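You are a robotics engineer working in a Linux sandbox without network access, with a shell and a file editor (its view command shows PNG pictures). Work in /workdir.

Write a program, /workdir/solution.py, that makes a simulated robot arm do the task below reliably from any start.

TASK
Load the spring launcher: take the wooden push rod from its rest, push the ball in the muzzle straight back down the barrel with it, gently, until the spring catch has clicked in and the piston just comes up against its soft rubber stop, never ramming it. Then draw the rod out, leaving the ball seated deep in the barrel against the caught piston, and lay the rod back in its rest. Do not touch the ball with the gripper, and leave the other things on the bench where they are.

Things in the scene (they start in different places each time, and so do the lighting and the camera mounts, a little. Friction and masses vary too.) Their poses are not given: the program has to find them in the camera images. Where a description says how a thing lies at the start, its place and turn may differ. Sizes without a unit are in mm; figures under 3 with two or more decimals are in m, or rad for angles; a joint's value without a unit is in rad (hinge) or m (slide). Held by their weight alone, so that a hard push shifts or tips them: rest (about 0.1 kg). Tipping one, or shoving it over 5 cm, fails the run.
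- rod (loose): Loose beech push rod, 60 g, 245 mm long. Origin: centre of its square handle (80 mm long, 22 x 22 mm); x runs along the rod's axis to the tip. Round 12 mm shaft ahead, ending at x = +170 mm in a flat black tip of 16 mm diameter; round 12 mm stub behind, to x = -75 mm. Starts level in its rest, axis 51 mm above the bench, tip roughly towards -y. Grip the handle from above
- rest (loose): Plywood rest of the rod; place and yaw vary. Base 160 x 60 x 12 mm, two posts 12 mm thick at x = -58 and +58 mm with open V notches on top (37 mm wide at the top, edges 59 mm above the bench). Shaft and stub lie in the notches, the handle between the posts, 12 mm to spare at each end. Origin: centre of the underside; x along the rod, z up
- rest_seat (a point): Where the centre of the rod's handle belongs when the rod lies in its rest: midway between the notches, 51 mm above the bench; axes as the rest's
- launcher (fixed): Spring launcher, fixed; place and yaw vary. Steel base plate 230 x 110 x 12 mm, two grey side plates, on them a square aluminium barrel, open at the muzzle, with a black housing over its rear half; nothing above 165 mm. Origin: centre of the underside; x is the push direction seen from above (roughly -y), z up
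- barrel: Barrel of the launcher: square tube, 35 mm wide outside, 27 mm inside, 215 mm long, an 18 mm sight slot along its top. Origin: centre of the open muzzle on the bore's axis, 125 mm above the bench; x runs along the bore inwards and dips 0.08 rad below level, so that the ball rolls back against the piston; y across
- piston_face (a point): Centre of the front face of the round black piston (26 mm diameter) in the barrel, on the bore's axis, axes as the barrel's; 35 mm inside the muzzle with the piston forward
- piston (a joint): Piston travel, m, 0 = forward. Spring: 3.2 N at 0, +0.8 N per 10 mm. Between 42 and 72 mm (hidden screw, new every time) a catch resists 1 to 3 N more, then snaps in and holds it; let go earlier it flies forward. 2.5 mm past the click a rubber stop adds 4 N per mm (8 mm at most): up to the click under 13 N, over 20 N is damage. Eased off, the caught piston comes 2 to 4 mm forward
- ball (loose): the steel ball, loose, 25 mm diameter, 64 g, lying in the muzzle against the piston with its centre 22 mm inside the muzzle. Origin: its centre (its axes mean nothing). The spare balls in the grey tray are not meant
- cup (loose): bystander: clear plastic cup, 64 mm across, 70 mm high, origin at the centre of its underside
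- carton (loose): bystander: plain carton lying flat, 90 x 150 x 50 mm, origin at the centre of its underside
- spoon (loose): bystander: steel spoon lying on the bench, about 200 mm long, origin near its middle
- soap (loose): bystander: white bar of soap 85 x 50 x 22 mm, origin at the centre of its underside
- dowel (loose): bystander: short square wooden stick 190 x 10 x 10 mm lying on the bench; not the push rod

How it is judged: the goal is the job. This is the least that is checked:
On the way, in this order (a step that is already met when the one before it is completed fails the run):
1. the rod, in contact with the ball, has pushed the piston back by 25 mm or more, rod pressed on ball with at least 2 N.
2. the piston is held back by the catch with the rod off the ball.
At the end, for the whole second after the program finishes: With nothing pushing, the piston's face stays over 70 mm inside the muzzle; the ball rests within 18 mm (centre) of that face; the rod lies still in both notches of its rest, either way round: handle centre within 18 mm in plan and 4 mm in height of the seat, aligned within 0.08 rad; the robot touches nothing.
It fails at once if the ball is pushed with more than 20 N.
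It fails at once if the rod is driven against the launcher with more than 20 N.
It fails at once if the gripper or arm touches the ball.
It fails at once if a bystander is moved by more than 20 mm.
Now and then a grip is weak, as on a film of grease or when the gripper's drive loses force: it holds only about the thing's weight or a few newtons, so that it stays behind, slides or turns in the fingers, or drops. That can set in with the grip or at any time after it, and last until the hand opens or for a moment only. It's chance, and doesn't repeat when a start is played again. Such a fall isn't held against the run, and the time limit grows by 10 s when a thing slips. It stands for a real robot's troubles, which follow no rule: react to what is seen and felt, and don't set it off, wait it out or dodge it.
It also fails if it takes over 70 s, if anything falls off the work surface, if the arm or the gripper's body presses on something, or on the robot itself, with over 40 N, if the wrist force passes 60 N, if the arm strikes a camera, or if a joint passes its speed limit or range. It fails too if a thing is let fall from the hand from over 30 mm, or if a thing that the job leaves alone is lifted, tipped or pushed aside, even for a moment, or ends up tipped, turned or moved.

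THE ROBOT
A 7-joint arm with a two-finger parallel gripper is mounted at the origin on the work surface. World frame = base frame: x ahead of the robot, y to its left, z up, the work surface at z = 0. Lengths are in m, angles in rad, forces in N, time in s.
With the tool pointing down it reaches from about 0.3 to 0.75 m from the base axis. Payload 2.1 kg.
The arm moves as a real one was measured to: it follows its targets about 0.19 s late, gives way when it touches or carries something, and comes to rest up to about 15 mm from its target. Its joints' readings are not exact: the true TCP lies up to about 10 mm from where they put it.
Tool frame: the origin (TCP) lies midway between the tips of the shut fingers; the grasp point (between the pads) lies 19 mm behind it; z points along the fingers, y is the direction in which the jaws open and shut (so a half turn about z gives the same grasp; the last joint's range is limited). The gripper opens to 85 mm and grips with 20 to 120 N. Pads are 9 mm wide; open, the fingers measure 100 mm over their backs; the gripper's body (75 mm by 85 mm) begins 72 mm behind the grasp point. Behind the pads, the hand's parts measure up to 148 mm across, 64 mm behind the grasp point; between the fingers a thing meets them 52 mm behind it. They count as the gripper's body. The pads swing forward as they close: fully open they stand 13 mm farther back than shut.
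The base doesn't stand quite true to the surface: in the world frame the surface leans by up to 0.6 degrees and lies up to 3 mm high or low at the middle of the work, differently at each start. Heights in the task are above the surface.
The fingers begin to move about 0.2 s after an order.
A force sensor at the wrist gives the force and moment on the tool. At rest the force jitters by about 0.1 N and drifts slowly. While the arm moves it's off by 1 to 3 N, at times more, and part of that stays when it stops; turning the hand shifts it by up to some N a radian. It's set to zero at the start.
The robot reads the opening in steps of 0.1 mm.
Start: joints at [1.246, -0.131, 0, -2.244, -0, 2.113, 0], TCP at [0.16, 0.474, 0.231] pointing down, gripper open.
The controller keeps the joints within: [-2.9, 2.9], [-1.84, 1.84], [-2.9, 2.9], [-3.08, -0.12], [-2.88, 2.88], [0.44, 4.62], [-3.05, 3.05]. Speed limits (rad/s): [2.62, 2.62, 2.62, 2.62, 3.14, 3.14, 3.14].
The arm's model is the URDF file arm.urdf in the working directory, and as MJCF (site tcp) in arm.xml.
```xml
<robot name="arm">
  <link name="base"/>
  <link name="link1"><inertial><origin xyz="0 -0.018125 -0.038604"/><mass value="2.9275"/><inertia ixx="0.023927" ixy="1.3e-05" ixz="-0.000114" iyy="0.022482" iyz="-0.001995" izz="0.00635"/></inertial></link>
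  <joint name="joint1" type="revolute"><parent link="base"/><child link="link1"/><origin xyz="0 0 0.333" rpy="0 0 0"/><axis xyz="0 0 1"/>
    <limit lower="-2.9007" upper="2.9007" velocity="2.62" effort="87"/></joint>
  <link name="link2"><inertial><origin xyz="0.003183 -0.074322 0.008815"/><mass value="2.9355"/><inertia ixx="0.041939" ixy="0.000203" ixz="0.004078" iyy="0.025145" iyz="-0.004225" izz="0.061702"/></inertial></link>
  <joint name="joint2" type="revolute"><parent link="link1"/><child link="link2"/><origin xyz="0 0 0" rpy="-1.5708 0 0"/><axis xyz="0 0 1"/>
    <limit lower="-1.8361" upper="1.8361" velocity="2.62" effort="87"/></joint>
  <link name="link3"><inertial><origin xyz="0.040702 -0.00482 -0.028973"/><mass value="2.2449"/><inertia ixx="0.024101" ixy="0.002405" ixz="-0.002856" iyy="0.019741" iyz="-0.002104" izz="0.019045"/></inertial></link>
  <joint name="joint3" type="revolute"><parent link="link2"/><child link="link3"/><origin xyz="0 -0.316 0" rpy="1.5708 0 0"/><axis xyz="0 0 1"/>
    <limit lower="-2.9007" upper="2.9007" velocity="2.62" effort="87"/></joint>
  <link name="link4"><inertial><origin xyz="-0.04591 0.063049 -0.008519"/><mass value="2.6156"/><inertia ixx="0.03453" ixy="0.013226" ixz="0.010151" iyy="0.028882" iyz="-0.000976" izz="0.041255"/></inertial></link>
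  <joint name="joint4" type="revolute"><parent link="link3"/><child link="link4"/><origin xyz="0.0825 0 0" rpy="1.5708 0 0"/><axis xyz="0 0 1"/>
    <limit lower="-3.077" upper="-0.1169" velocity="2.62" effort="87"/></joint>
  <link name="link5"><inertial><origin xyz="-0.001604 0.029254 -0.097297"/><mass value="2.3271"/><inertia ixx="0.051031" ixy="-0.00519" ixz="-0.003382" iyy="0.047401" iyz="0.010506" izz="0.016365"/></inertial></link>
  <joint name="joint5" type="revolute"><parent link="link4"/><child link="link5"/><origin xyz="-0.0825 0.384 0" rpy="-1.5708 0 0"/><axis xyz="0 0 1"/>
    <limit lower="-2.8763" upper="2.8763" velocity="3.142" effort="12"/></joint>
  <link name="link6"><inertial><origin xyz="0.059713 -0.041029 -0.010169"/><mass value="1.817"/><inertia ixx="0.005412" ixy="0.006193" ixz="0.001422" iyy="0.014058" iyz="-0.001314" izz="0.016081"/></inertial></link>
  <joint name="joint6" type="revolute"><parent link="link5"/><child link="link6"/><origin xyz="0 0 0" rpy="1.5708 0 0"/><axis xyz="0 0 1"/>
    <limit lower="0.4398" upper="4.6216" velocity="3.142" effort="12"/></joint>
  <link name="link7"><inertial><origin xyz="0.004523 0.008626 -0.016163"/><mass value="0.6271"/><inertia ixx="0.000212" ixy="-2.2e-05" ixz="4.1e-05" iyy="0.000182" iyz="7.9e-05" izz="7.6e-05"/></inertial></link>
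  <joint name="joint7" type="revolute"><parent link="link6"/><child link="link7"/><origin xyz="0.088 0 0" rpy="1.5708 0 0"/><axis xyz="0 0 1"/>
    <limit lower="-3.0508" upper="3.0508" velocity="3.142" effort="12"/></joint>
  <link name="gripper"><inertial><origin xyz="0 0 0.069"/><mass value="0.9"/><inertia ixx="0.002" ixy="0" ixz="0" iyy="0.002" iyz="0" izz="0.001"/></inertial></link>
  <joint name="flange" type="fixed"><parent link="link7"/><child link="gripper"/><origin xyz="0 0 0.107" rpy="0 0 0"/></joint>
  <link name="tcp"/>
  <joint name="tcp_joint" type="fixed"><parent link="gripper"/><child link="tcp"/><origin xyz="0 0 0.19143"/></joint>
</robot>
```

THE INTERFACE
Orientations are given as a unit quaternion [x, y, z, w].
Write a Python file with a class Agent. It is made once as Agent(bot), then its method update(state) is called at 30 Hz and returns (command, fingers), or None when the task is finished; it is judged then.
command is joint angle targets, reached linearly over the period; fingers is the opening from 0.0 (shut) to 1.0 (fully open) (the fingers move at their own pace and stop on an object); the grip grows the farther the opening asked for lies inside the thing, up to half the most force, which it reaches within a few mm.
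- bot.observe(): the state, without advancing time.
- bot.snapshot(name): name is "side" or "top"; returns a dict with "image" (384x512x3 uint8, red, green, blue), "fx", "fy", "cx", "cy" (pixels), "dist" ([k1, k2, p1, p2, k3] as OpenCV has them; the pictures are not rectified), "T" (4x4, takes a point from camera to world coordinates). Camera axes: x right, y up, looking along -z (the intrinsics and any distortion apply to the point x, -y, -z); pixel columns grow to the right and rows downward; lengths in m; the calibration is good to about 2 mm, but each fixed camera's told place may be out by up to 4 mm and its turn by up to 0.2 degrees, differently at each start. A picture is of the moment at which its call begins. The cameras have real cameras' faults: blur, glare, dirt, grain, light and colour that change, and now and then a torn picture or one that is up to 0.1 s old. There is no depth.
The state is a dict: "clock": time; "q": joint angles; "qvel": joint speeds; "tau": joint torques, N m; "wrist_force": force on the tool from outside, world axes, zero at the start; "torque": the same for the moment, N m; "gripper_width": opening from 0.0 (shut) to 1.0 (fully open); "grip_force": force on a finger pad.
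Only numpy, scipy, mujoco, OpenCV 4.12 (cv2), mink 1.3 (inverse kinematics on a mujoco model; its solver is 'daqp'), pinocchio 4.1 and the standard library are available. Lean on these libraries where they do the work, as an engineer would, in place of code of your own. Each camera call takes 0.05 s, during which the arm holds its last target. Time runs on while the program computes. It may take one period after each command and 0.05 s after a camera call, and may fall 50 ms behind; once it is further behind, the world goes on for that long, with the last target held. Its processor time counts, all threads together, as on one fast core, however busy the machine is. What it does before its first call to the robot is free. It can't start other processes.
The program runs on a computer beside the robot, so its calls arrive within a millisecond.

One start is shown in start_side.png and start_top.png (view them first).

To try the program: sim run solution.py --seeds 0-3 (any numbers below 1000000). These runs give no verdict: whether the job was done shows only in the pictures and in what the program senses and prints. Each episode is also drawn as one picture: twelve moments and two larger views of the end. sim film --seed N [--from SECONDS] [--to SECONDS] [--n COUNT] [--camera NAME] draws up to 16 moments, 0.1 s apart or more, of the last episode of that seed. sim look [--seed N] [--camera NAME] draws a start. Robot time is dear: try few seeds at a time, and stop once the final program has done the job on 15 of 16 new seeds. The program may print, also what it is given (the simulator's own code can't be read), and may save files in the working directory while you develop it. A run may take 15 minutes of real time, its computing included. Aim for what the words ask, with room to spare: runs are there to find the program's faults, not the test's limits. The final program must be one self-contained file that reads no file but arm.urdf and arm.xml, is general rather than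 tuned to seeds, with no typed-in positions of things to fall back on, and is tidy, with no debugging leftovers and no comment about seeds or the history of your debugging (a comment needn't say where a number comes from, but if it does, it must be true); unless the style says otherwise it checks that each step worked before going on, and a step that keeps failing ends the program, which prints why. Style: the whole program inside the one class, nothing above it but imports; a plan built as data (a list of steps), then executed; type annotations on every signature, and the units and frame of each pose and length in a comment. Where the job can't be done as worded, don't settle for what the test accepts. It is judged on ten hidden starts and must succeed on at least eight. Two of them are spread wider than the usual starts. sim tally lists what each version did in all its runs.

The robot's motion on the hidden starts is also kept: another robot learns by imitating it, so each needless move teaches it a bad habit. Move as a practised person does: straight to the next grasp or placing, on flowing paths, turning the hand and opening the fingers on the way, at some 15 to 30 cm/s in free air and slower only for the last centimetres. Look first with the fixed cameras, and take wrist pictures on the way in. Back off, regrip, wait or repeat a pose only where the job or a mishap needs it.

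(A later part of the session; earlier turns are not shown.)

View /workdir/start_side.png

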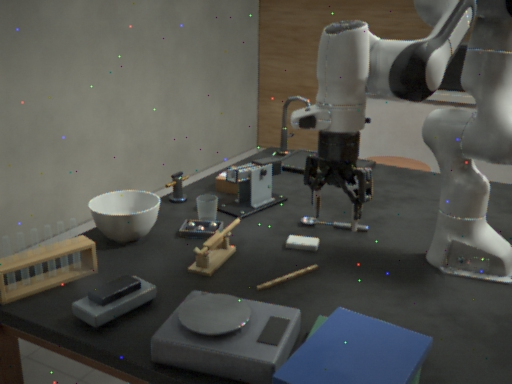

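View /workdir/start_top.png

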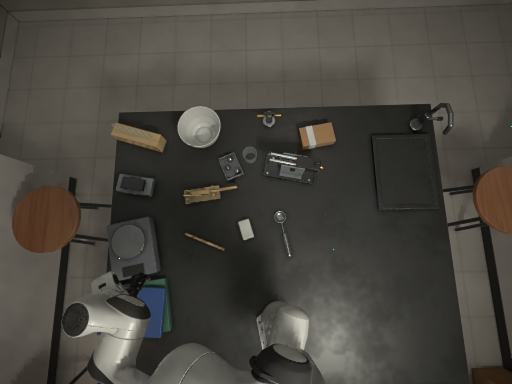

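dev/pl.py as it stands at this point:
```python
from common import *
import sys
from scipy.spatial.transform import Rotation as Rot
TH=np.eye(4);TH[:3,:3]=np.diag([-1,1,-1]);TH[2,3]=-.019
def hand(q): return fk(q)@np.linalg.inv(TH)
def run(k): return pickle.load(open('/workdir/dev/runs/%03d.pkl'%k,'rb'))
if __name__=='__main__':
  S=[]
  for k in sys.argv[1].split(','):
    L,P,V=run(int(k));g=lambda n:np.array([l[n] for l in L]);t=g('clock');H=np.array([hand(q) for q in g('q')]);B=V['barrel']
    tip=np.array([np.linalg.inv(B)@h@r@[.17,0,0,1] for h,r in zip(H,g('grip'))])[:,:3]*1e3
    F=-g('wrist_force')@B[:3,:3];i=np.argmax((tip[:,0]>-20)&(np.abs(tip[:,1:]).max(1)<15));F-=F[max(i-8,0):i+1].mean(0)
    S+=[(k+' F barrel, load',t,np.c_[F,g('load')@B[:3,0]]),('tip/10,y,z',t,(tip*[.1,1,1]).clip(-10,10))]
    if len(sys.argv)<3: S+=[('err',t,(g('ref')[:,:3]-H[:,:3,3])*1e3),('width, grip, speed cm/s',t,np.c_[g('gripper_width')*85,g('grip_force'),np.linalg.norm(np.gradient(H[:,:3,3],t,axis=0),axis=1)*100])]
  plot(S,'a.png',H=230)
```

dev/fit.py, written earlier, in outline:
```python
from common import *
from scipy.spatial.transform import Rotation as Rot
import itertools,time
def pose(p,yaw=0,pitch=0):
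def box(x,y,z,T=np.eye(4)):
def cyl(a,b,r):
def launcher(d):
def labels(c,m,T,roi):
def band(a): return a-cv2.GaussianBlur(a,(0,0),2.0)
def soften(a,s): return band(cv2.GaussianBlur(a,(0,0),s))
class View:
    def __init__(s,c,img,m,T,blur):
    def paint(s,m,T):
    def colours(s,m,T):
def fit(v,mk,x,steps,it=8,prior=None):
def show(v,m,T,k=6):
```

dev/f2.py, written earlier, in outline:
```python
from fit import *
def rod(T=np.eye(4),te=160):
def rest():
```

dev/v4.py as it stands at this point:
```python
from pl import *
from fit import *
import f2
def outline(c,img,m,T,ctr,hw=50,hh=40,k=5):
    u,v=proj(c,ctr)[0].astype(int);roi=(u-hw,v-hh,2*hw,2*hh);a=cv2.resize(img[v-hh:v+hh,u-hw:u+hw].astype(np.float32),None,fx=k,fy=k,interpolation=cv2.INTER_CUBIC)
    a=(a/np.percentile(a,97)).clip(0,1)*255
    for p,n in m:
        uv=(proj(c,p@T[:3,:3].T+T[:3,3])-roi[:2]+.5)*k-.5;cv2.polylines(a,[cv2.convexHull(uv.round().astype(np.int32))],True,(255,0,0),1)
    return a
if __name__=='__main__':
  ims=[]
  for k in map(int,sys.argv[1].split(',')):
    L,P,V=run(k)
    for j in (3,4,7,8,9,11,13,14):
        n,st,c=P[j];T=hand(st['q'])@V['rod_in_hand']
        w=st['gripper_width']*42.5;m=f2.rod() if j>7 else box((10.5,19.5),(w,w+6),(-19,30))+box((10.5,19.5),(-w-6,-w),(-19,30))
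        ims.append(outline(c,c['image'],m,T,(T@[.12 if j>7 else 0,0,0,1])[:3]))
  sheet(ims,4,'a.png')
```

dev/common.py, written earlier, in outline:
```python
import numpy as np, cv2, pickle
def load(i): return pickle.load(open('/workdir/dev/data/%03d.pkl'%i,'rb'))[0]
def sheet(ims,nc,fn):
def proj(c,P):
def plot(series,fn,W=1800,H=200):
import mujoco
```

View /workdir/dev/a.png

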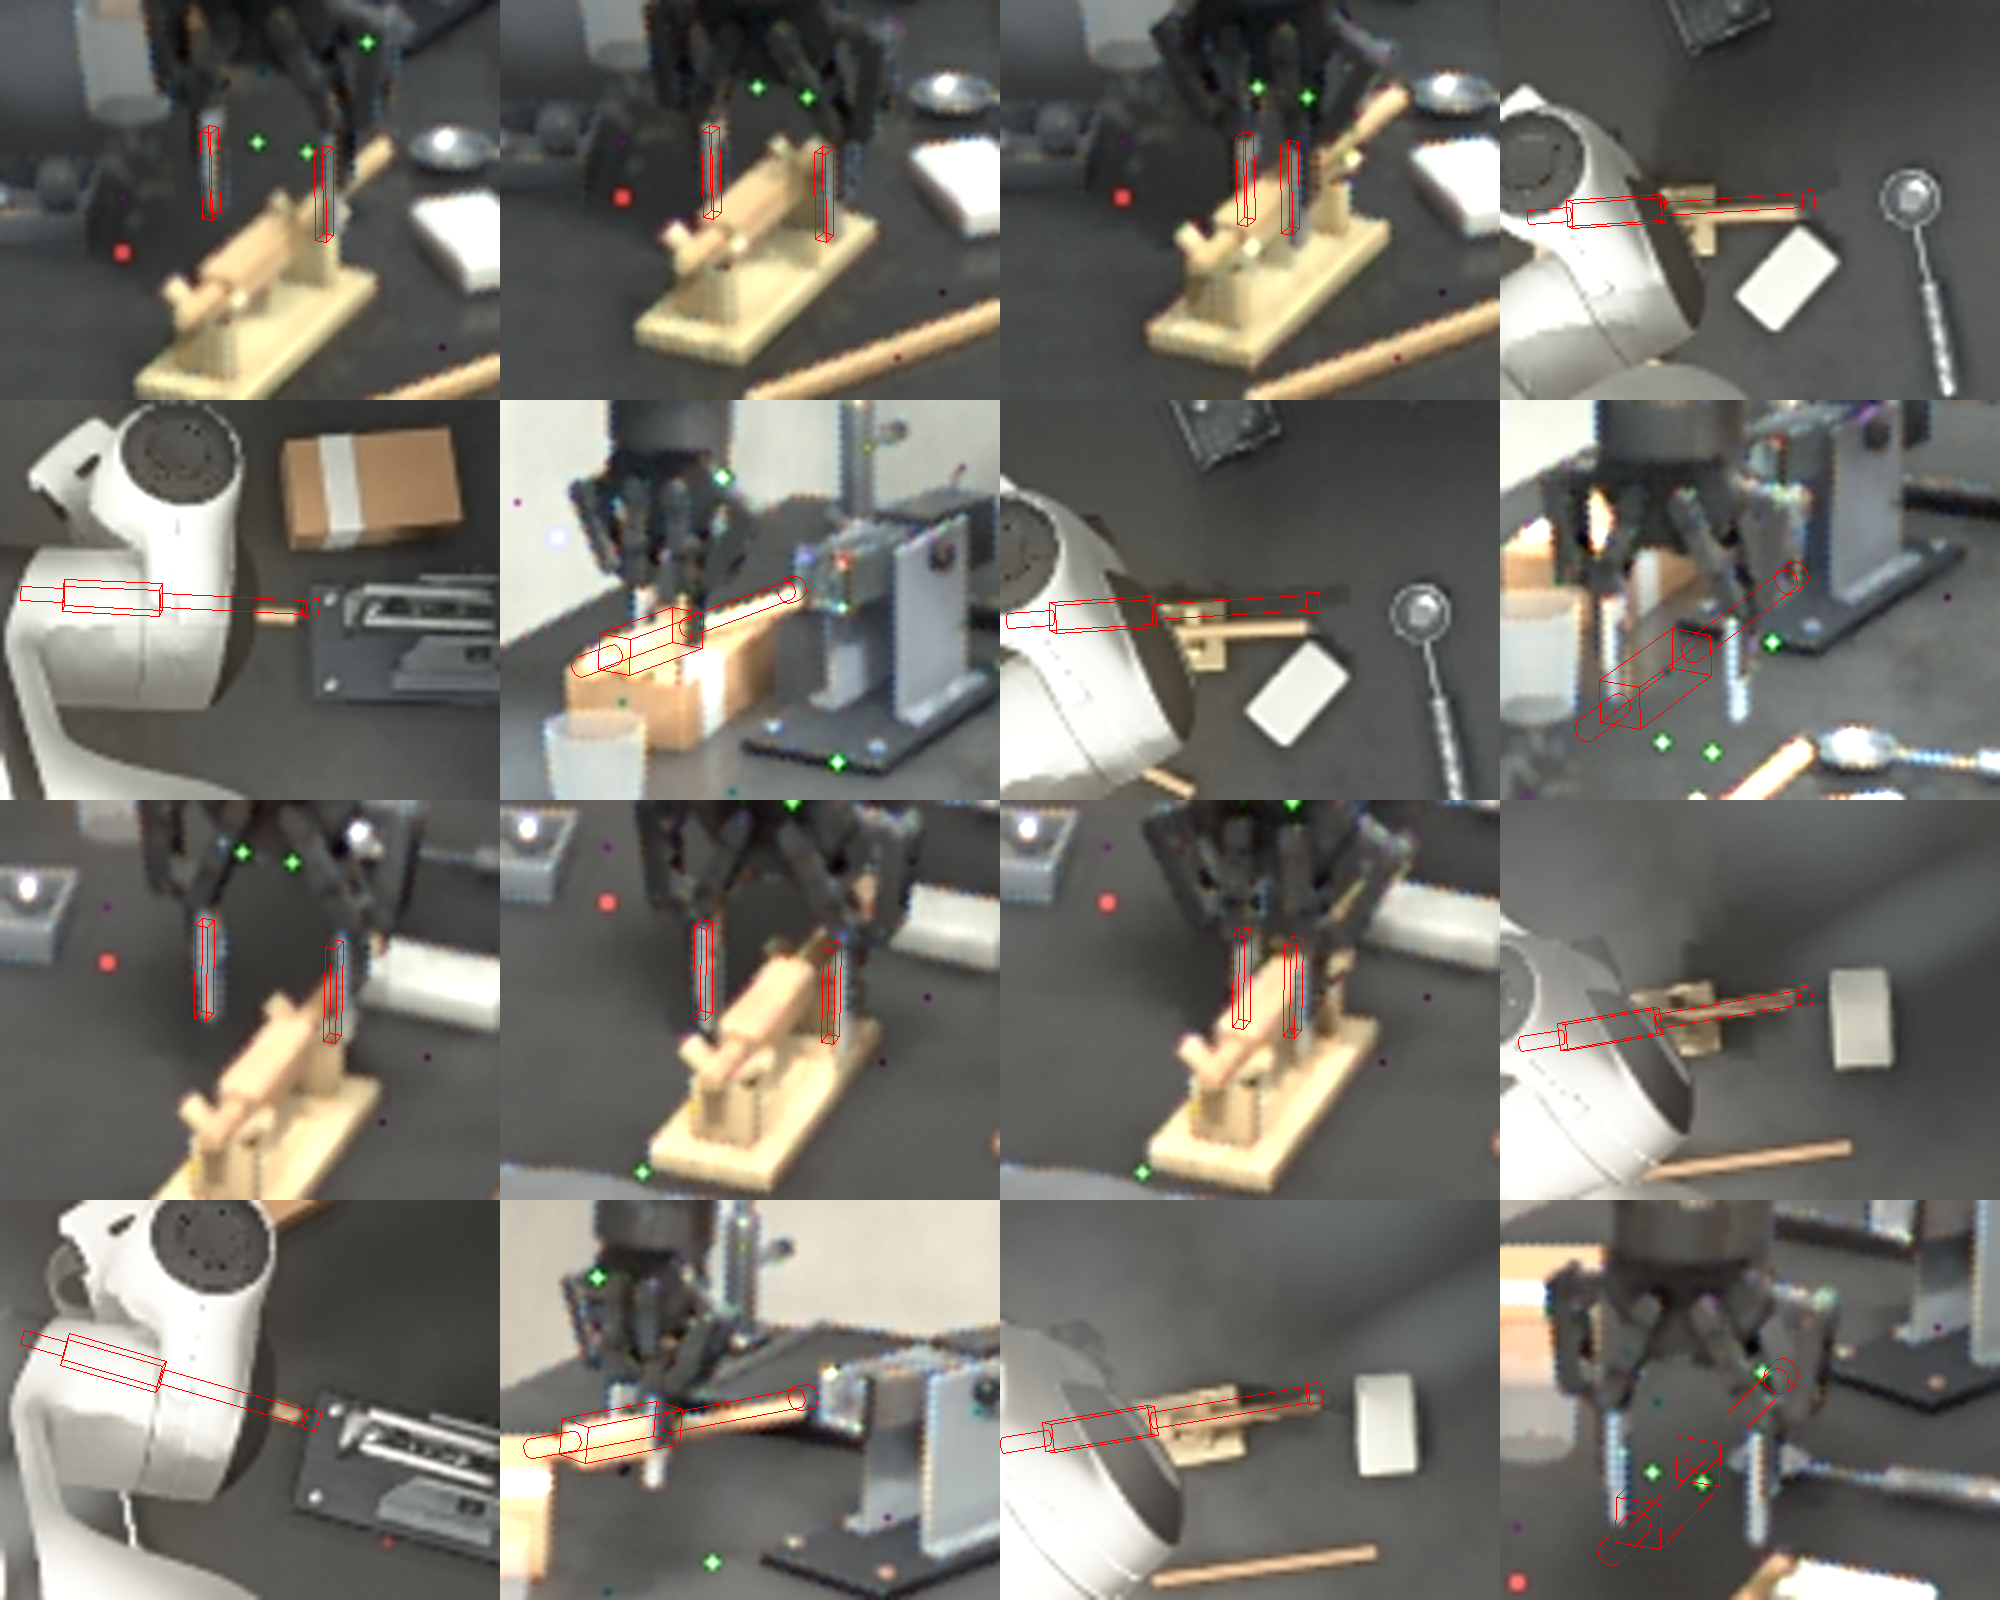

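```bash
cd /workdir/dev; cat > f3.py <<'E'
from pl import *
from fit import *
import f2
np.set_printoptions(precision=1,suppress=True,linewidth=200)
r1=np.load('r1.npy');ims=[]
q0=np.array([1.246,-.1312,0,-2.2443,0,2.1125,0]);H=hand(q0)
d=dict(w=4.5,yi=42.5,yo=50,z0=-6,z1=44)
def fing(d): return box((-d['w'],d['w']),(d['yi'],d['yo']),(d['z0'],d['z1']))+box((-d['w'],d['w']),(-d['yo'],-d['yi']),(d['z0'],d['z1']))
from v4 import outline
for i in range(16):
    f=load(i);c=f['side'][0];img=np.mean([x['image'] for x in f['side'][:3]],0)
    ims.append(outline(c,img,fing(d),H,H[:3,3]+[0,0,.03],42,34,6))
sheet(ims,4,'a.png')
# linear-Gaussian estimate of the lateral grasp error
from common import _m as m,_d as dd
def J(q):
    T=fk(q);mujoco.mj_comPos(m,dd);jp=np.zeros((3,7));mujoco.mj_jacSite(m,dd,jp,None,0);return jp,T[:3,3]
L,P,V=run(0);qg=P[4][1]['q'];Jg,pg=J(qg);J0,p0=J(q0);cs=P[4][2]['T'][:3,3];ct=P[0][2]['T'][:3,3]
def cam(o,p):
    r=p-o;return np.c_[np.eye(3),np.cross(np.eye(3),r).T]
def hz(p): r=p-cs;h=np.cross(r,[0,0,1]);return h/np.linalg.norm(h)
for sq in (.002,.004):
  S=np.diag(np.r_[[sq]*7,([.0018]*3+[.0015]*3)*2]**2);Z=np.zeros((3,6));Z7=np.zeros((3,7))
  top=np.c_[Z7,cam(ct,pg),Z];err=np.c_[Jg,Z,Z]-top
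  rest=hz(pg)@(np.c_[Z7,Z,cam(cs,pg)]-top);st=hz(p0)@np.c_[J0,Z,cam(cs,p0)];hv=hz(pg)@np.c_[Jg,Z,cam(cs,pg)]
  for n,M in (('start',[st-rest]),('hover',[hv-rest]),('both',[st,hv,rest])):
    M=np.array(M);e=err[0];C=M@S@M.T+np.eye(len(M))*1e-6;k=np.linalg.solve(C,M@S@e);print(sq,n,np.sqrt(e@S@e)*1e3,np.sqrt(e@S@e-k@M@S@e)*1e3,k*100)
E
python f3.py
```

View /workdir/dev/a.png

```text
0.002 start 2.9683644911448406 2.662875739784367 [42.2]
0.002 hover 2.9683644911448406 2.684037817901718 [40.8]
0.002 both 2.9683644911448406 2.550083075981016 [  4.2  14.1 -45.7]
0.004 start 3.9180015024017165 3.9097392031232916 [-6.6]
0.004 hover 3.9180015024017165 3.8990860804006373 [-9.6]
0.004 both 3.9180015024017165 3.3689614564354606 [-27.  -17.6 -15.6]
```

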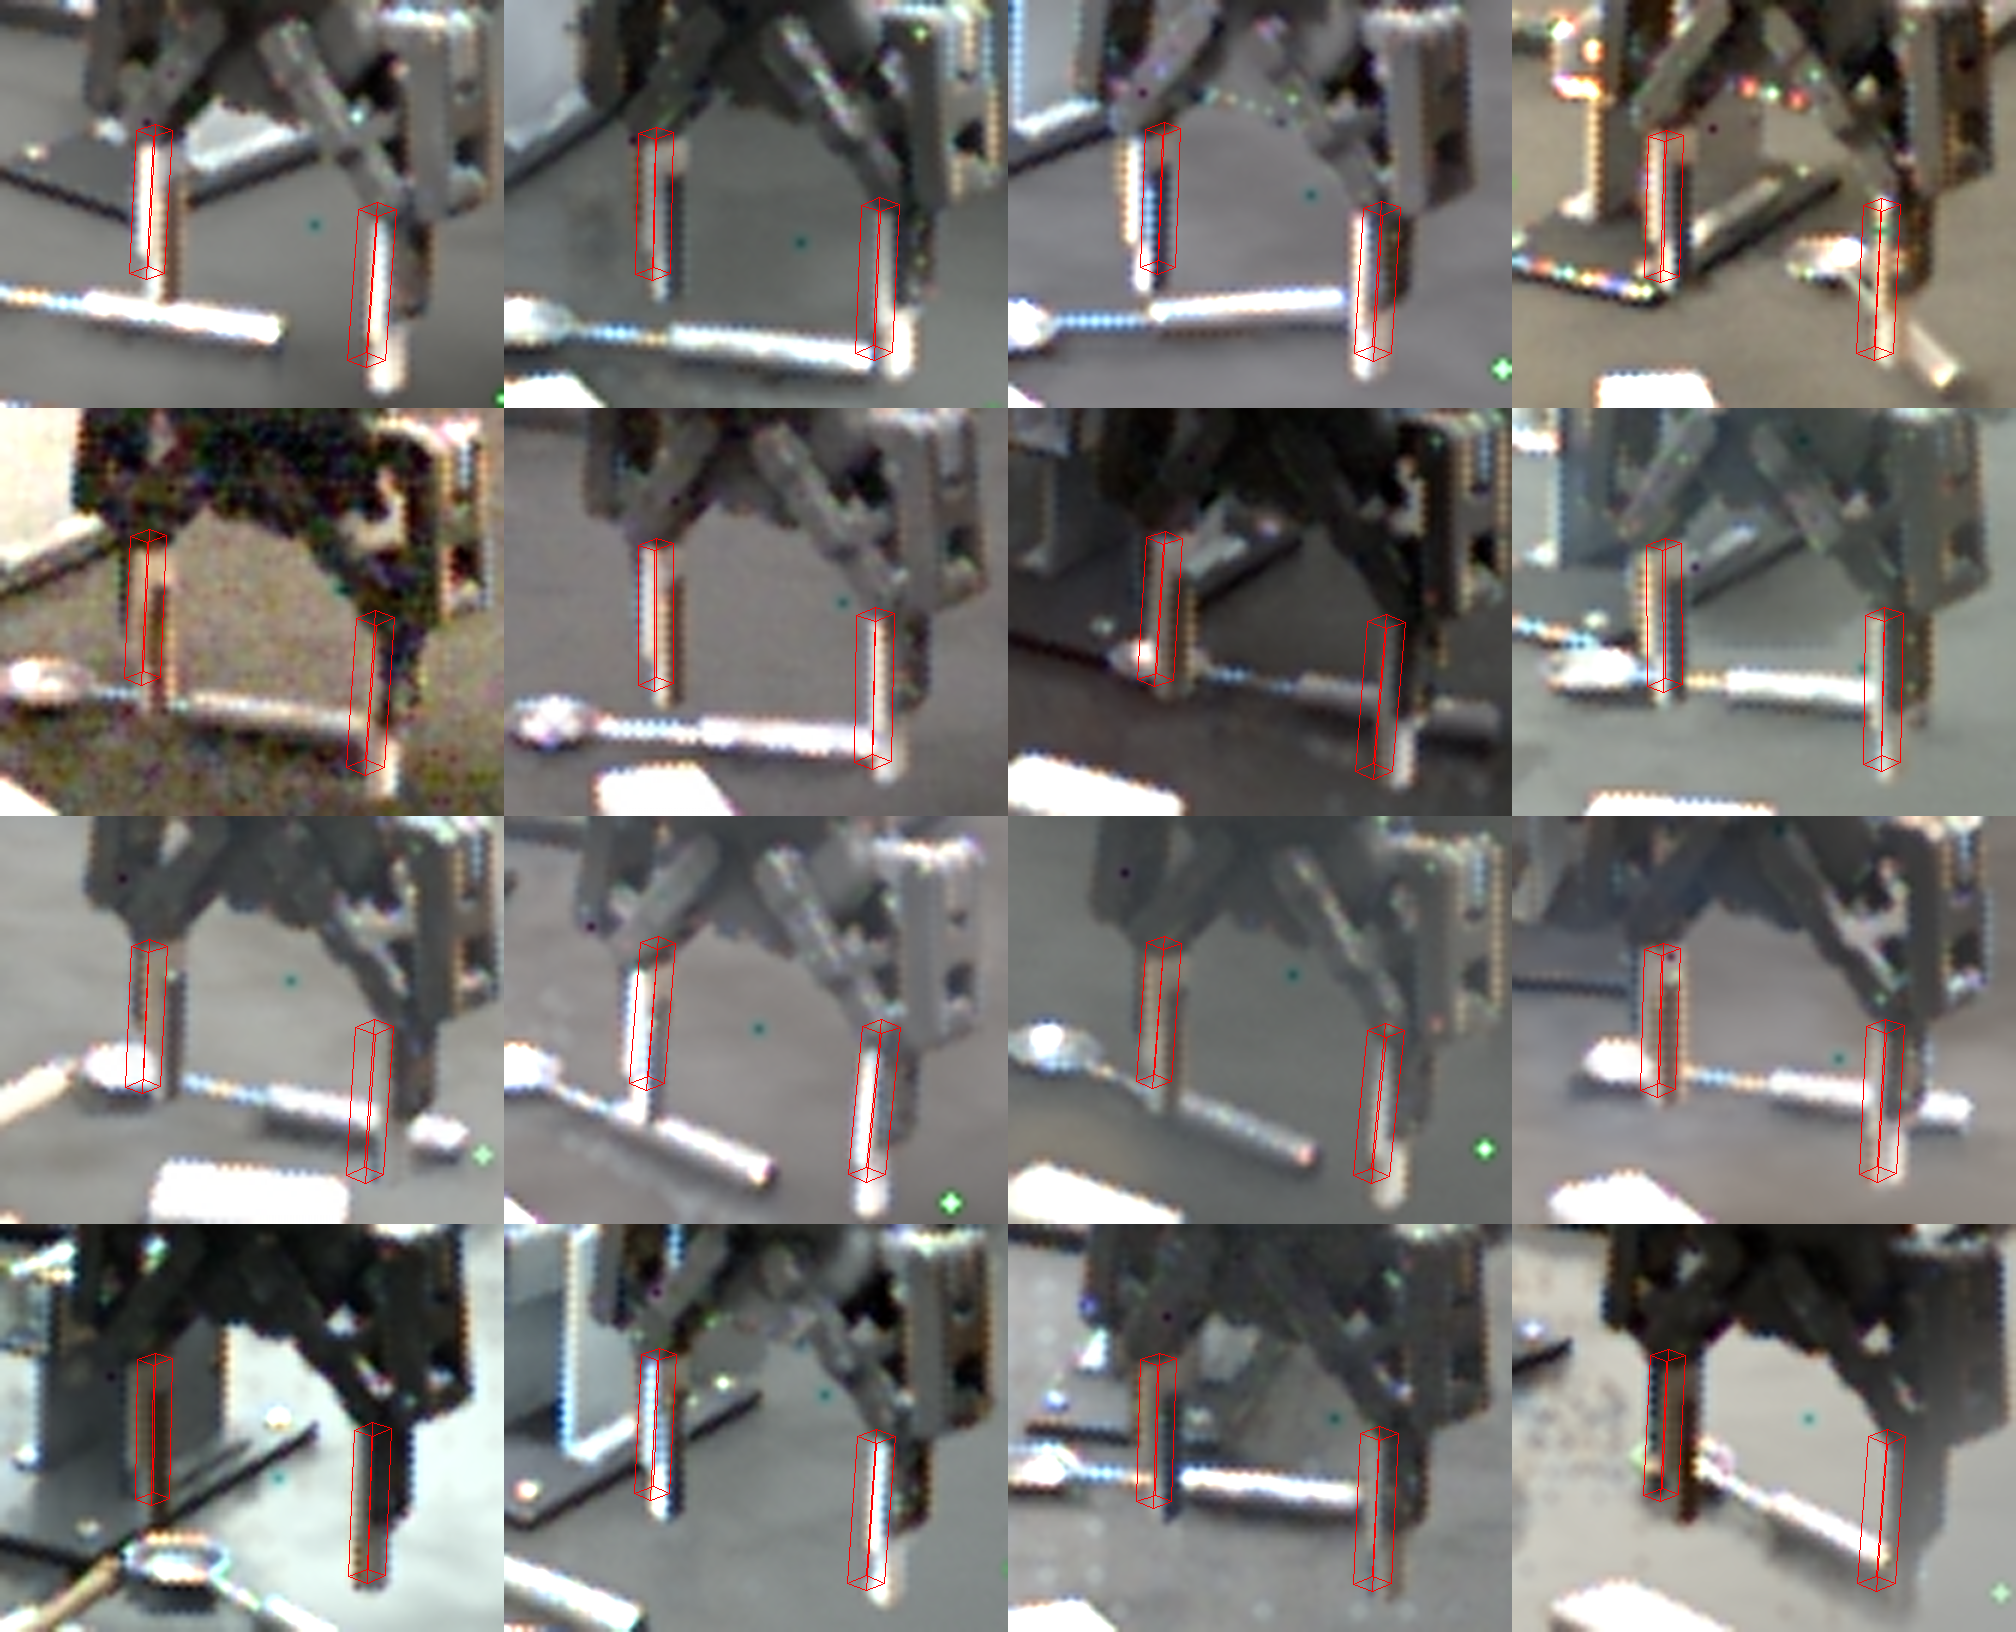

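```bash
cd /workdir/dev; cat > f4.py <<'E'
from pl import *
from fit import *
from v4 import outline
q0=np.array([1.246,-.1312,0,-2.2443,0,2.1125,0])
from common import _d
def l6(q):
    fk(q);T=np.eye(4);T[:3,:3]=_d.body('link6').xmat.reshape(3,3);T[:3,3]=_d.body('link6').xpos;return T
if __name__=='__main__':
  S=[(load(i)['top'][0],q0) for i in (0,2,4,6,8,9,11,13)]+[(load(i)['side'][0],q0) for i in (0,1,4,5)]
  for k in (0,1):
    L,P,V=run(k);S+=[(P[j][2],P[j][1]['q']) for j in (6,9,13,4)]
  m=cyl((88,80,0),(88,80.1,0),33);print(l6(q0))
  sheet([outline(c,np.pad(c['image'],((0,50),(0,0),(0,0))),m,l6(q),(l6(q)@[.088,.08,0,1])[:3],32,28,7) for c,q in S],4,'a.png')
E
python f4.py
```

View /workdir/dev/a.png

```text
[[ 3.19114798e-01  1.94890221e-04  9.47716048e-01  1.31452786e-01]
 [ 9.47715878e-01  5.67477569e-04 -3.19114857e-01  3.90397139e-01]
 [-5.99999964e-04  9.99999820e-01 -3.61006725e-06  5.29553780e-01]
 [ 0.00000000e+00  0.00000000e+00  0.00000000e+00  1.00000000e+00]]
Traceback (most recent call last):
  File "/workdir/dev/f4.py", line 13, in <module>
    sheet([outline(c,np.pad(c['image'],((0,50),(0,0),(0,0))),m,l6(q),(l6(q)@[.088,.08,0,1])[:3],32,28,7) for c,q in S],4,'a.png')
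           ~~~~~~~^^^^^^^^^^^^^^^^^^^^^^^^^^^^^^^^^^^^^^^^^^^^^^^^^^^^^^^^^^^^^^^^^^^^^^^^^^^^^^^^^^^^^^
  File "/workdir/dev/v4.py", line 5, in outline
    u,v=proj(c,ctr)[0].astype(int);roi=(u-hw,v-hh,2*hw,2*hh);a=cv2.resize(img[v-hh:v+hh,u-hw:u+hw].astype(np.float32),None,fx=k,fy=k,interpolation=cv2.INTER_CUBIC)
                                                               ~~~~~~~~~~^^^^^^^^^^^^^^^^^^^^^^^^^^^^^^^^^^^^^^^^^^^^^^^^^^^^^^^^^^^^^^^^^^^^^^^^^^^^^^^^^^^^^^^^^^
cv2.error: OpenCV(4.12.0) /io/opencv/modules/imgproc/src/resize.cpp:4208: error: (-215:Assertion failed) !ssize.empty() in function 'resize'
```

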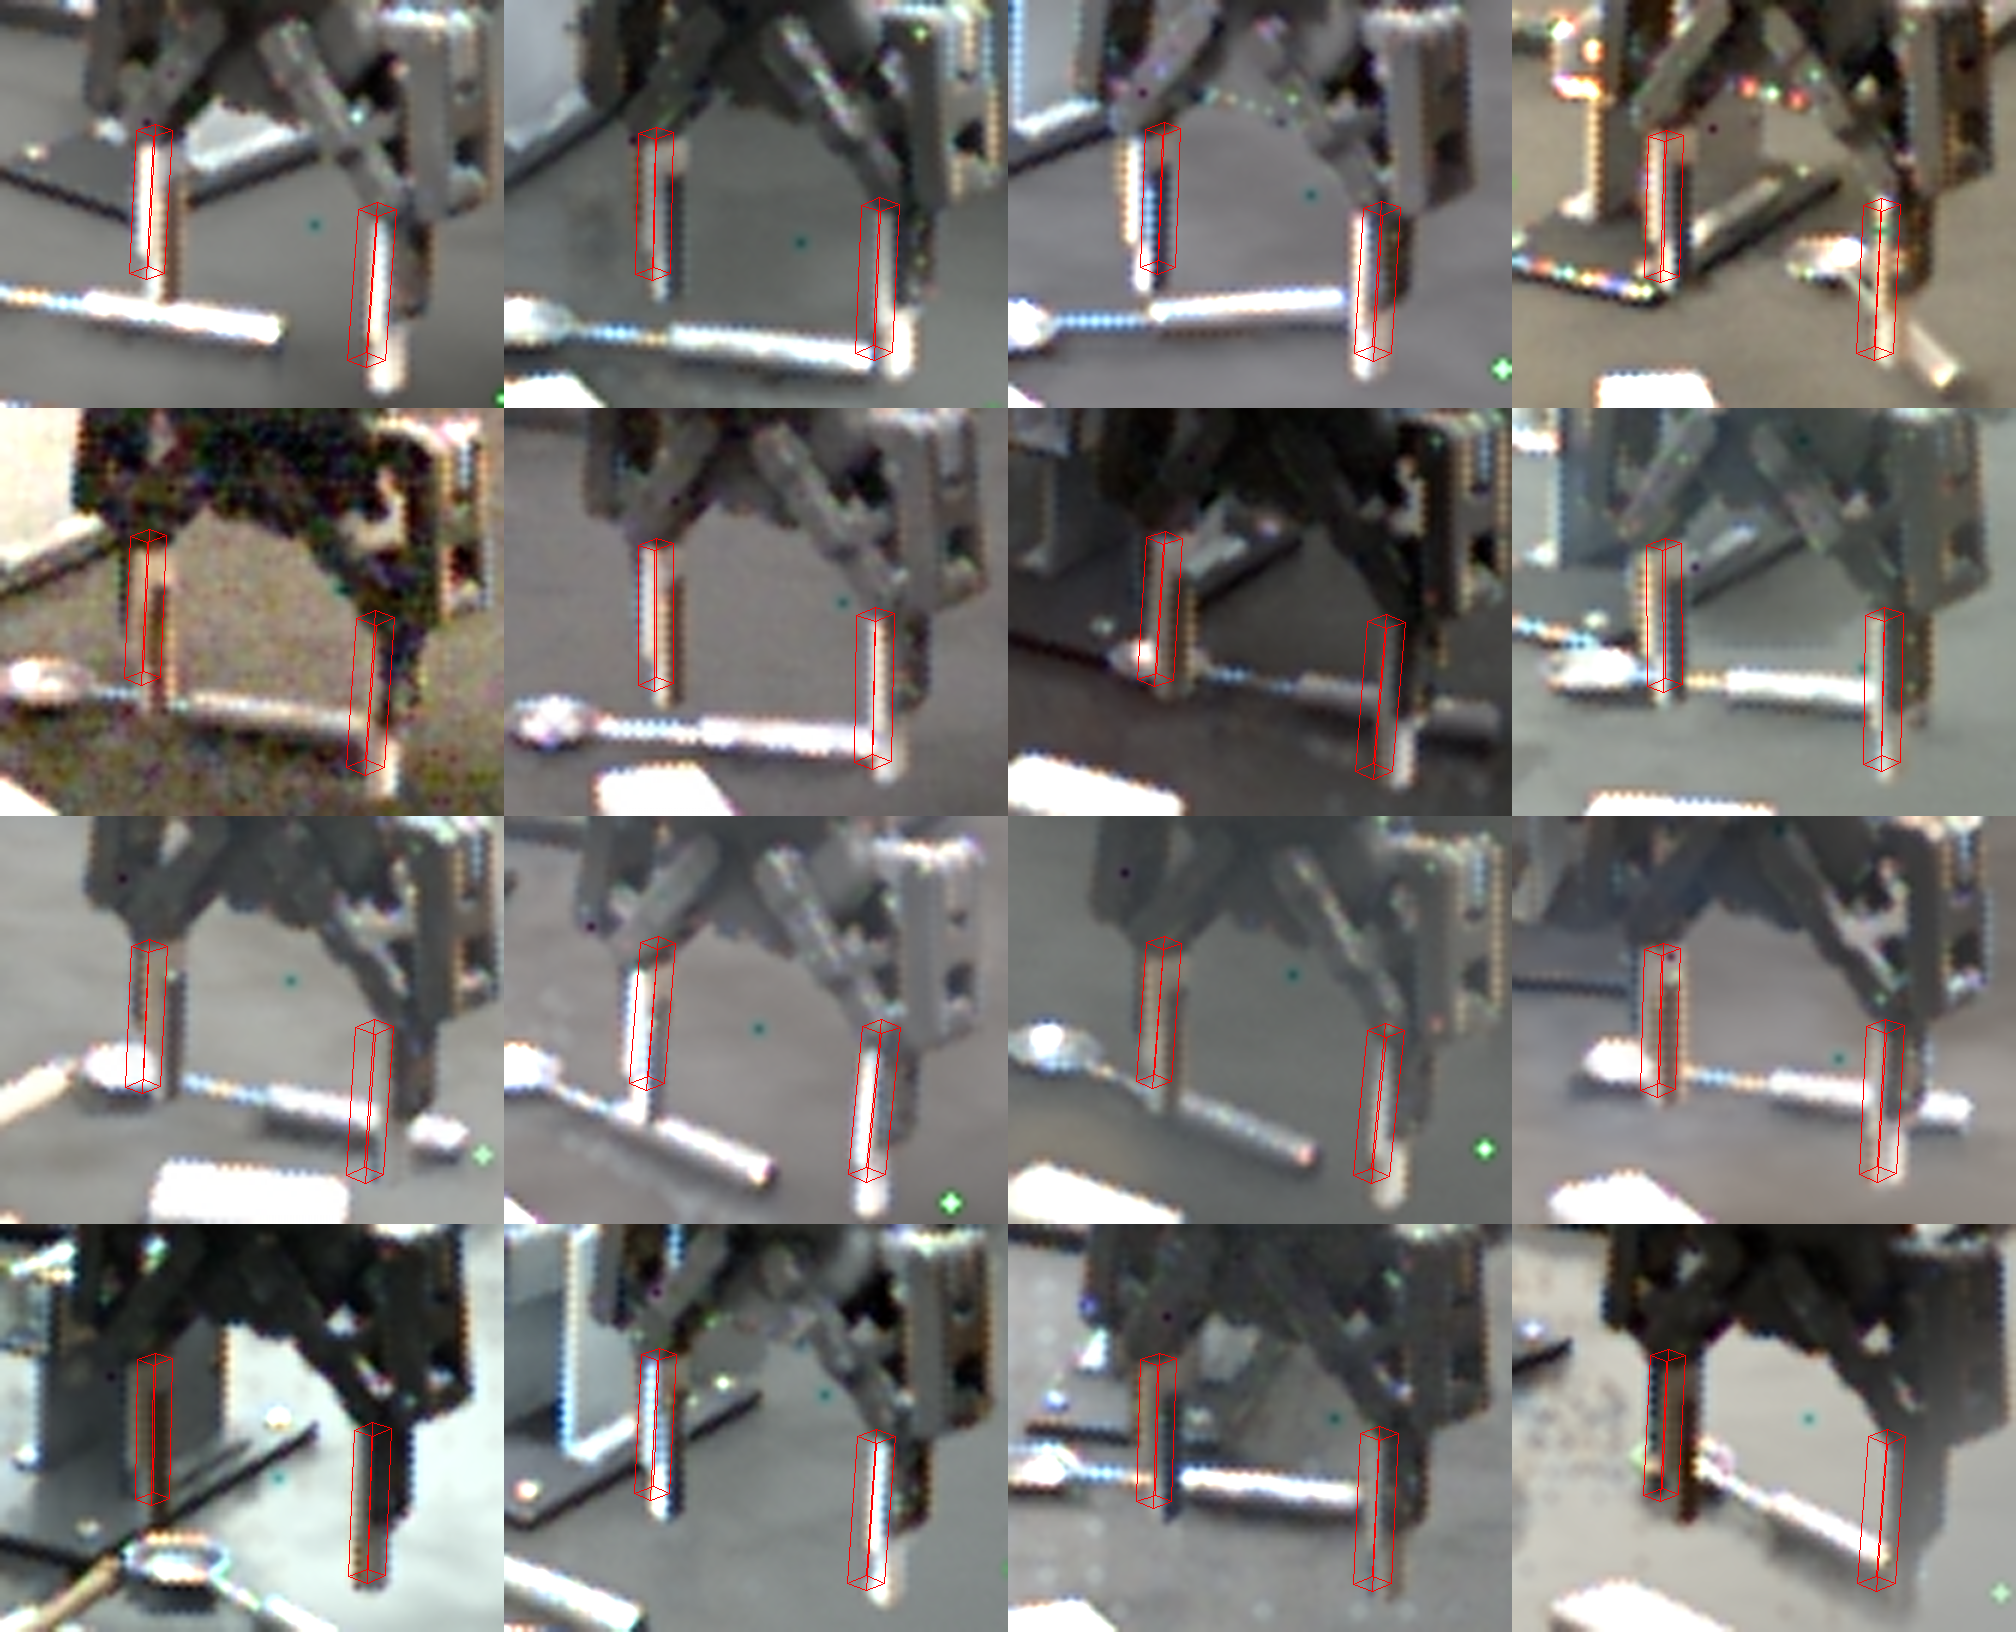

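```bash
cd /workdir/dev; sed -i 's/img\[v-hh:v+hh,u-hw:u+hw\]/np.pad(img,((99,99),(99,99),(0,0)))[v-hh+99:v+hh+99,u-hw+99:u+hw+99]/' v4.py; python f4.py
```

View /workdir/dev/a.png

```text
[[ 3.19114798e-01  1.94890221e-04  9.47716048e-01  1.31452786e-01]
 [ 9.47715878e-01  5.67477569e-04 -3.19114857e-01  3.90397139e-01]
 [-5.99999964e-04  9.99999820e-01 -3.61006725e-06  5.29553780e-01]
 [ 0.00000000e+00  0.00000000e+00  0.00000000e+00  1.00000000e+00]]
```

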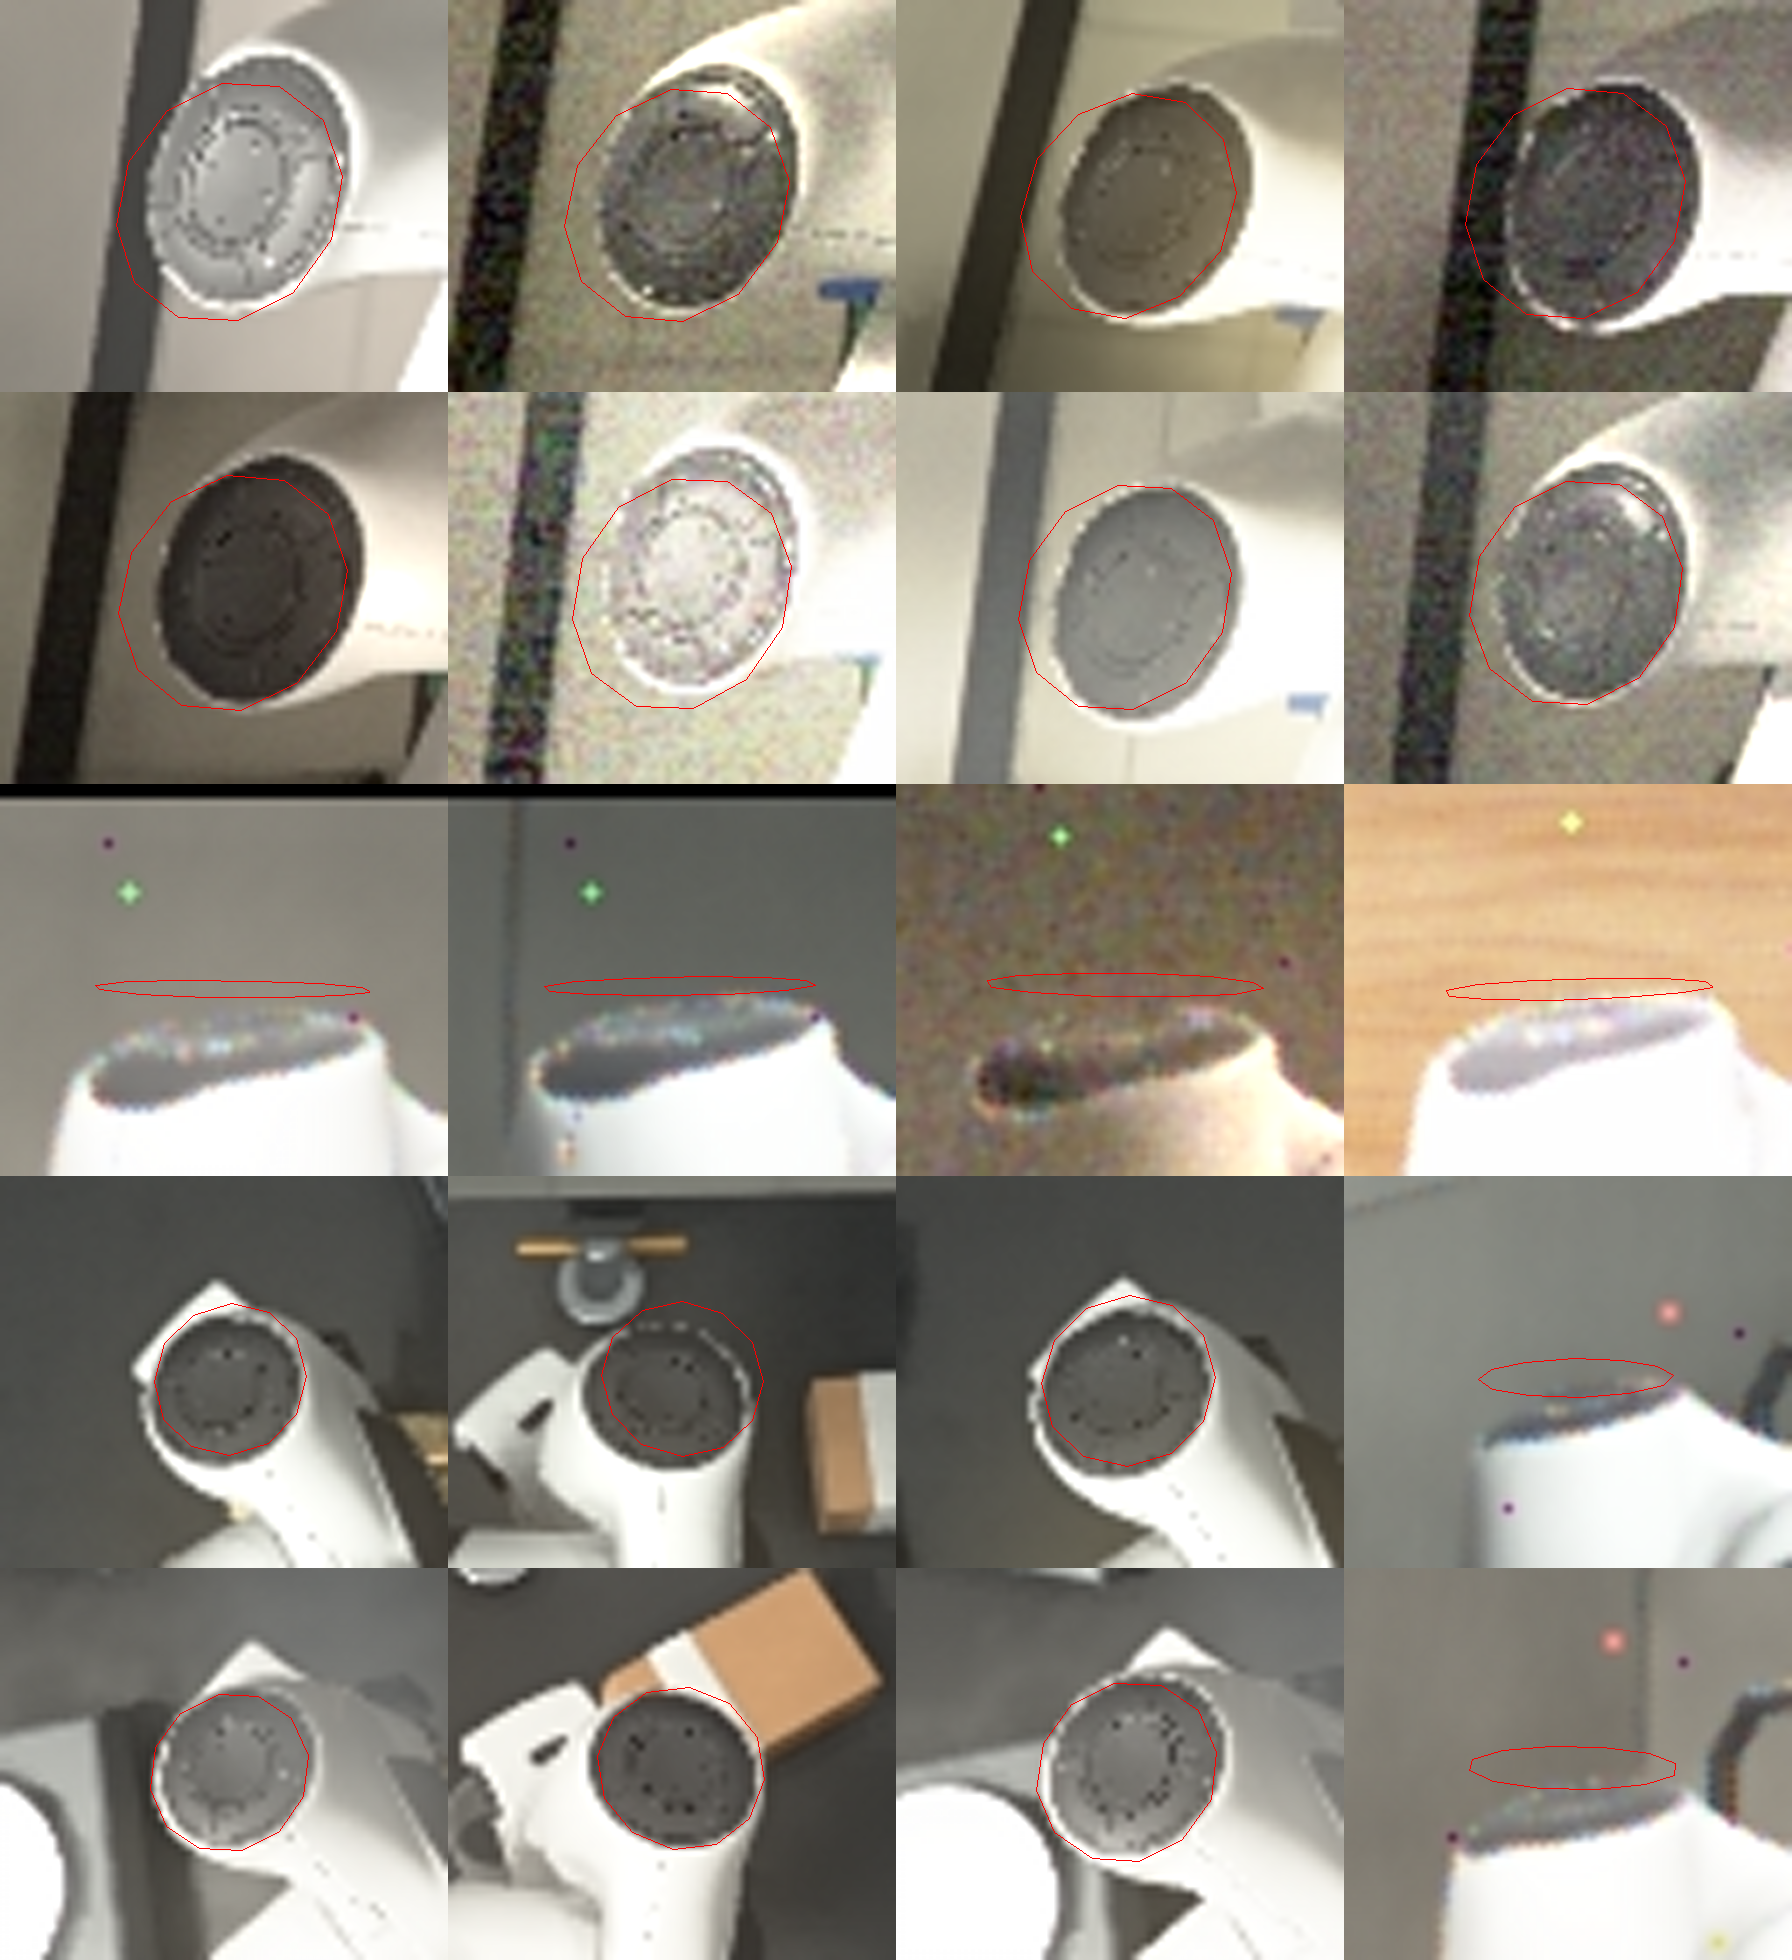

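```bash
cd /workdir/dev; cat > f5.py <<'E'
from f4 import *
from scipy.optimize import minimize
np.set_printoptions(precision=2,suppress=True,linewidth=200)
th=np.arange(40)*np.pi/20
def ring(p,dr):
    cx,cy,a,b,tilt,sag=p;x=(a+dr)*np.cos(th);z=(b+dr)*np.sin(th)
    return np.c_[cx+x,cy-tilt*x+sag*np.cos(2*th),z]*1e-3
def score(c,g,T,p,sh):
    v=[cv2.remap(g,(proj(c,((ring(p,dr)@T[:3,:3].T+T[:3,3])[None]+np.c_[sh,np.zeros(len(sh))][:,None]).reshape(-1,3))).astype(np.float32).reshape(len(sh),-1,2),None,cv2.INTER_LINEAR) for dr in (1.5,-1.5)]
    return np.tanh((v[0]-v[1])*2).mean(1)
sh=np.mgrid[-16:16.1:.5,-16:16.1:.5].reshape(2,-1).T*1e-3
def prep(c): return np.log(cv2.GaussianBlur(c['image'].astype(np.float32).mean(2),(0,0),.5)+10)
if __name__=='__main__':
  S=[(load(i)['top'][0],q0) for i in range(16)]
  import os
  for k in range(len(os.listdir('runs'))):
    L,P,V=run(k);S+=[(c,st['q']) for n,st,c in P[3:] if n=='top' and np.abs(st['qvel']).max()<.1]
  S=[(c,prep(c),l6(q)) for c,q in S];p=np.array([88,69,34,33,.25,0])
  for it in range(4):
    D=np.array([sh[score(c,g,T,p,sh).argmax()] for c,g,T in S])
    f=lambda x:-sum(score(c,g,T,np.r_[p[:2],x],d[None])[0] for (c,g,T),d in zip(S,D))
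    r=minimize(f,p[2:],method='Powell');p[2:]=r.x;print(p,r.fun/len(S))
  print(D.T*1e3,D[:16].mean(0)*1e3,D[:16].std(0)*1e3);print(np.array([score(c,g,T,p,d[None])[0] for (c,g,T),d in zip(S,D)]))
E
python f5.py
```

```text
[88.   69.   32.85 33.56  0.21 -0.11] -0.64145017
[88.   69.   32.85 33.56  0.21 -0.11] -0.64331496
[88.   69.   32.85 33.56  0.21 -0.11] -0.6433475
[88.   69.   32.85 33.56  0.21 -0.11] -0.6433475
[[ 3.  -3.   3.   0.   0.   0.5 -3.  -3.5  0.5  5.   1.5 -4.5  0.5  0.5 -4.  -1.  -4.  -4.  -4.5 -4.5 -3.5  3.5  3.5  3.   3.   3. ]
 [ 1.   4.5  1.  -1.  -1.   0.  -2.  -4.   0.   1.5 -1.5  0.   0.5  2.   4.   2.5  4.5  4.5  6.5  6.5  4.5  0.5  0.5  1.   1.   1. ]] [-0.28  0.47] [2.65 2.12]
[0.45 0.65 0.66 0.71 0.73 0.54 0.68 0.72 0.84 0.41 0.59 0.61 0.82 0.59 0.78 0.78 0.69 0.69 0.59 0.58 0.71 0.43 0.42 0.76 0.76 0.55]
```

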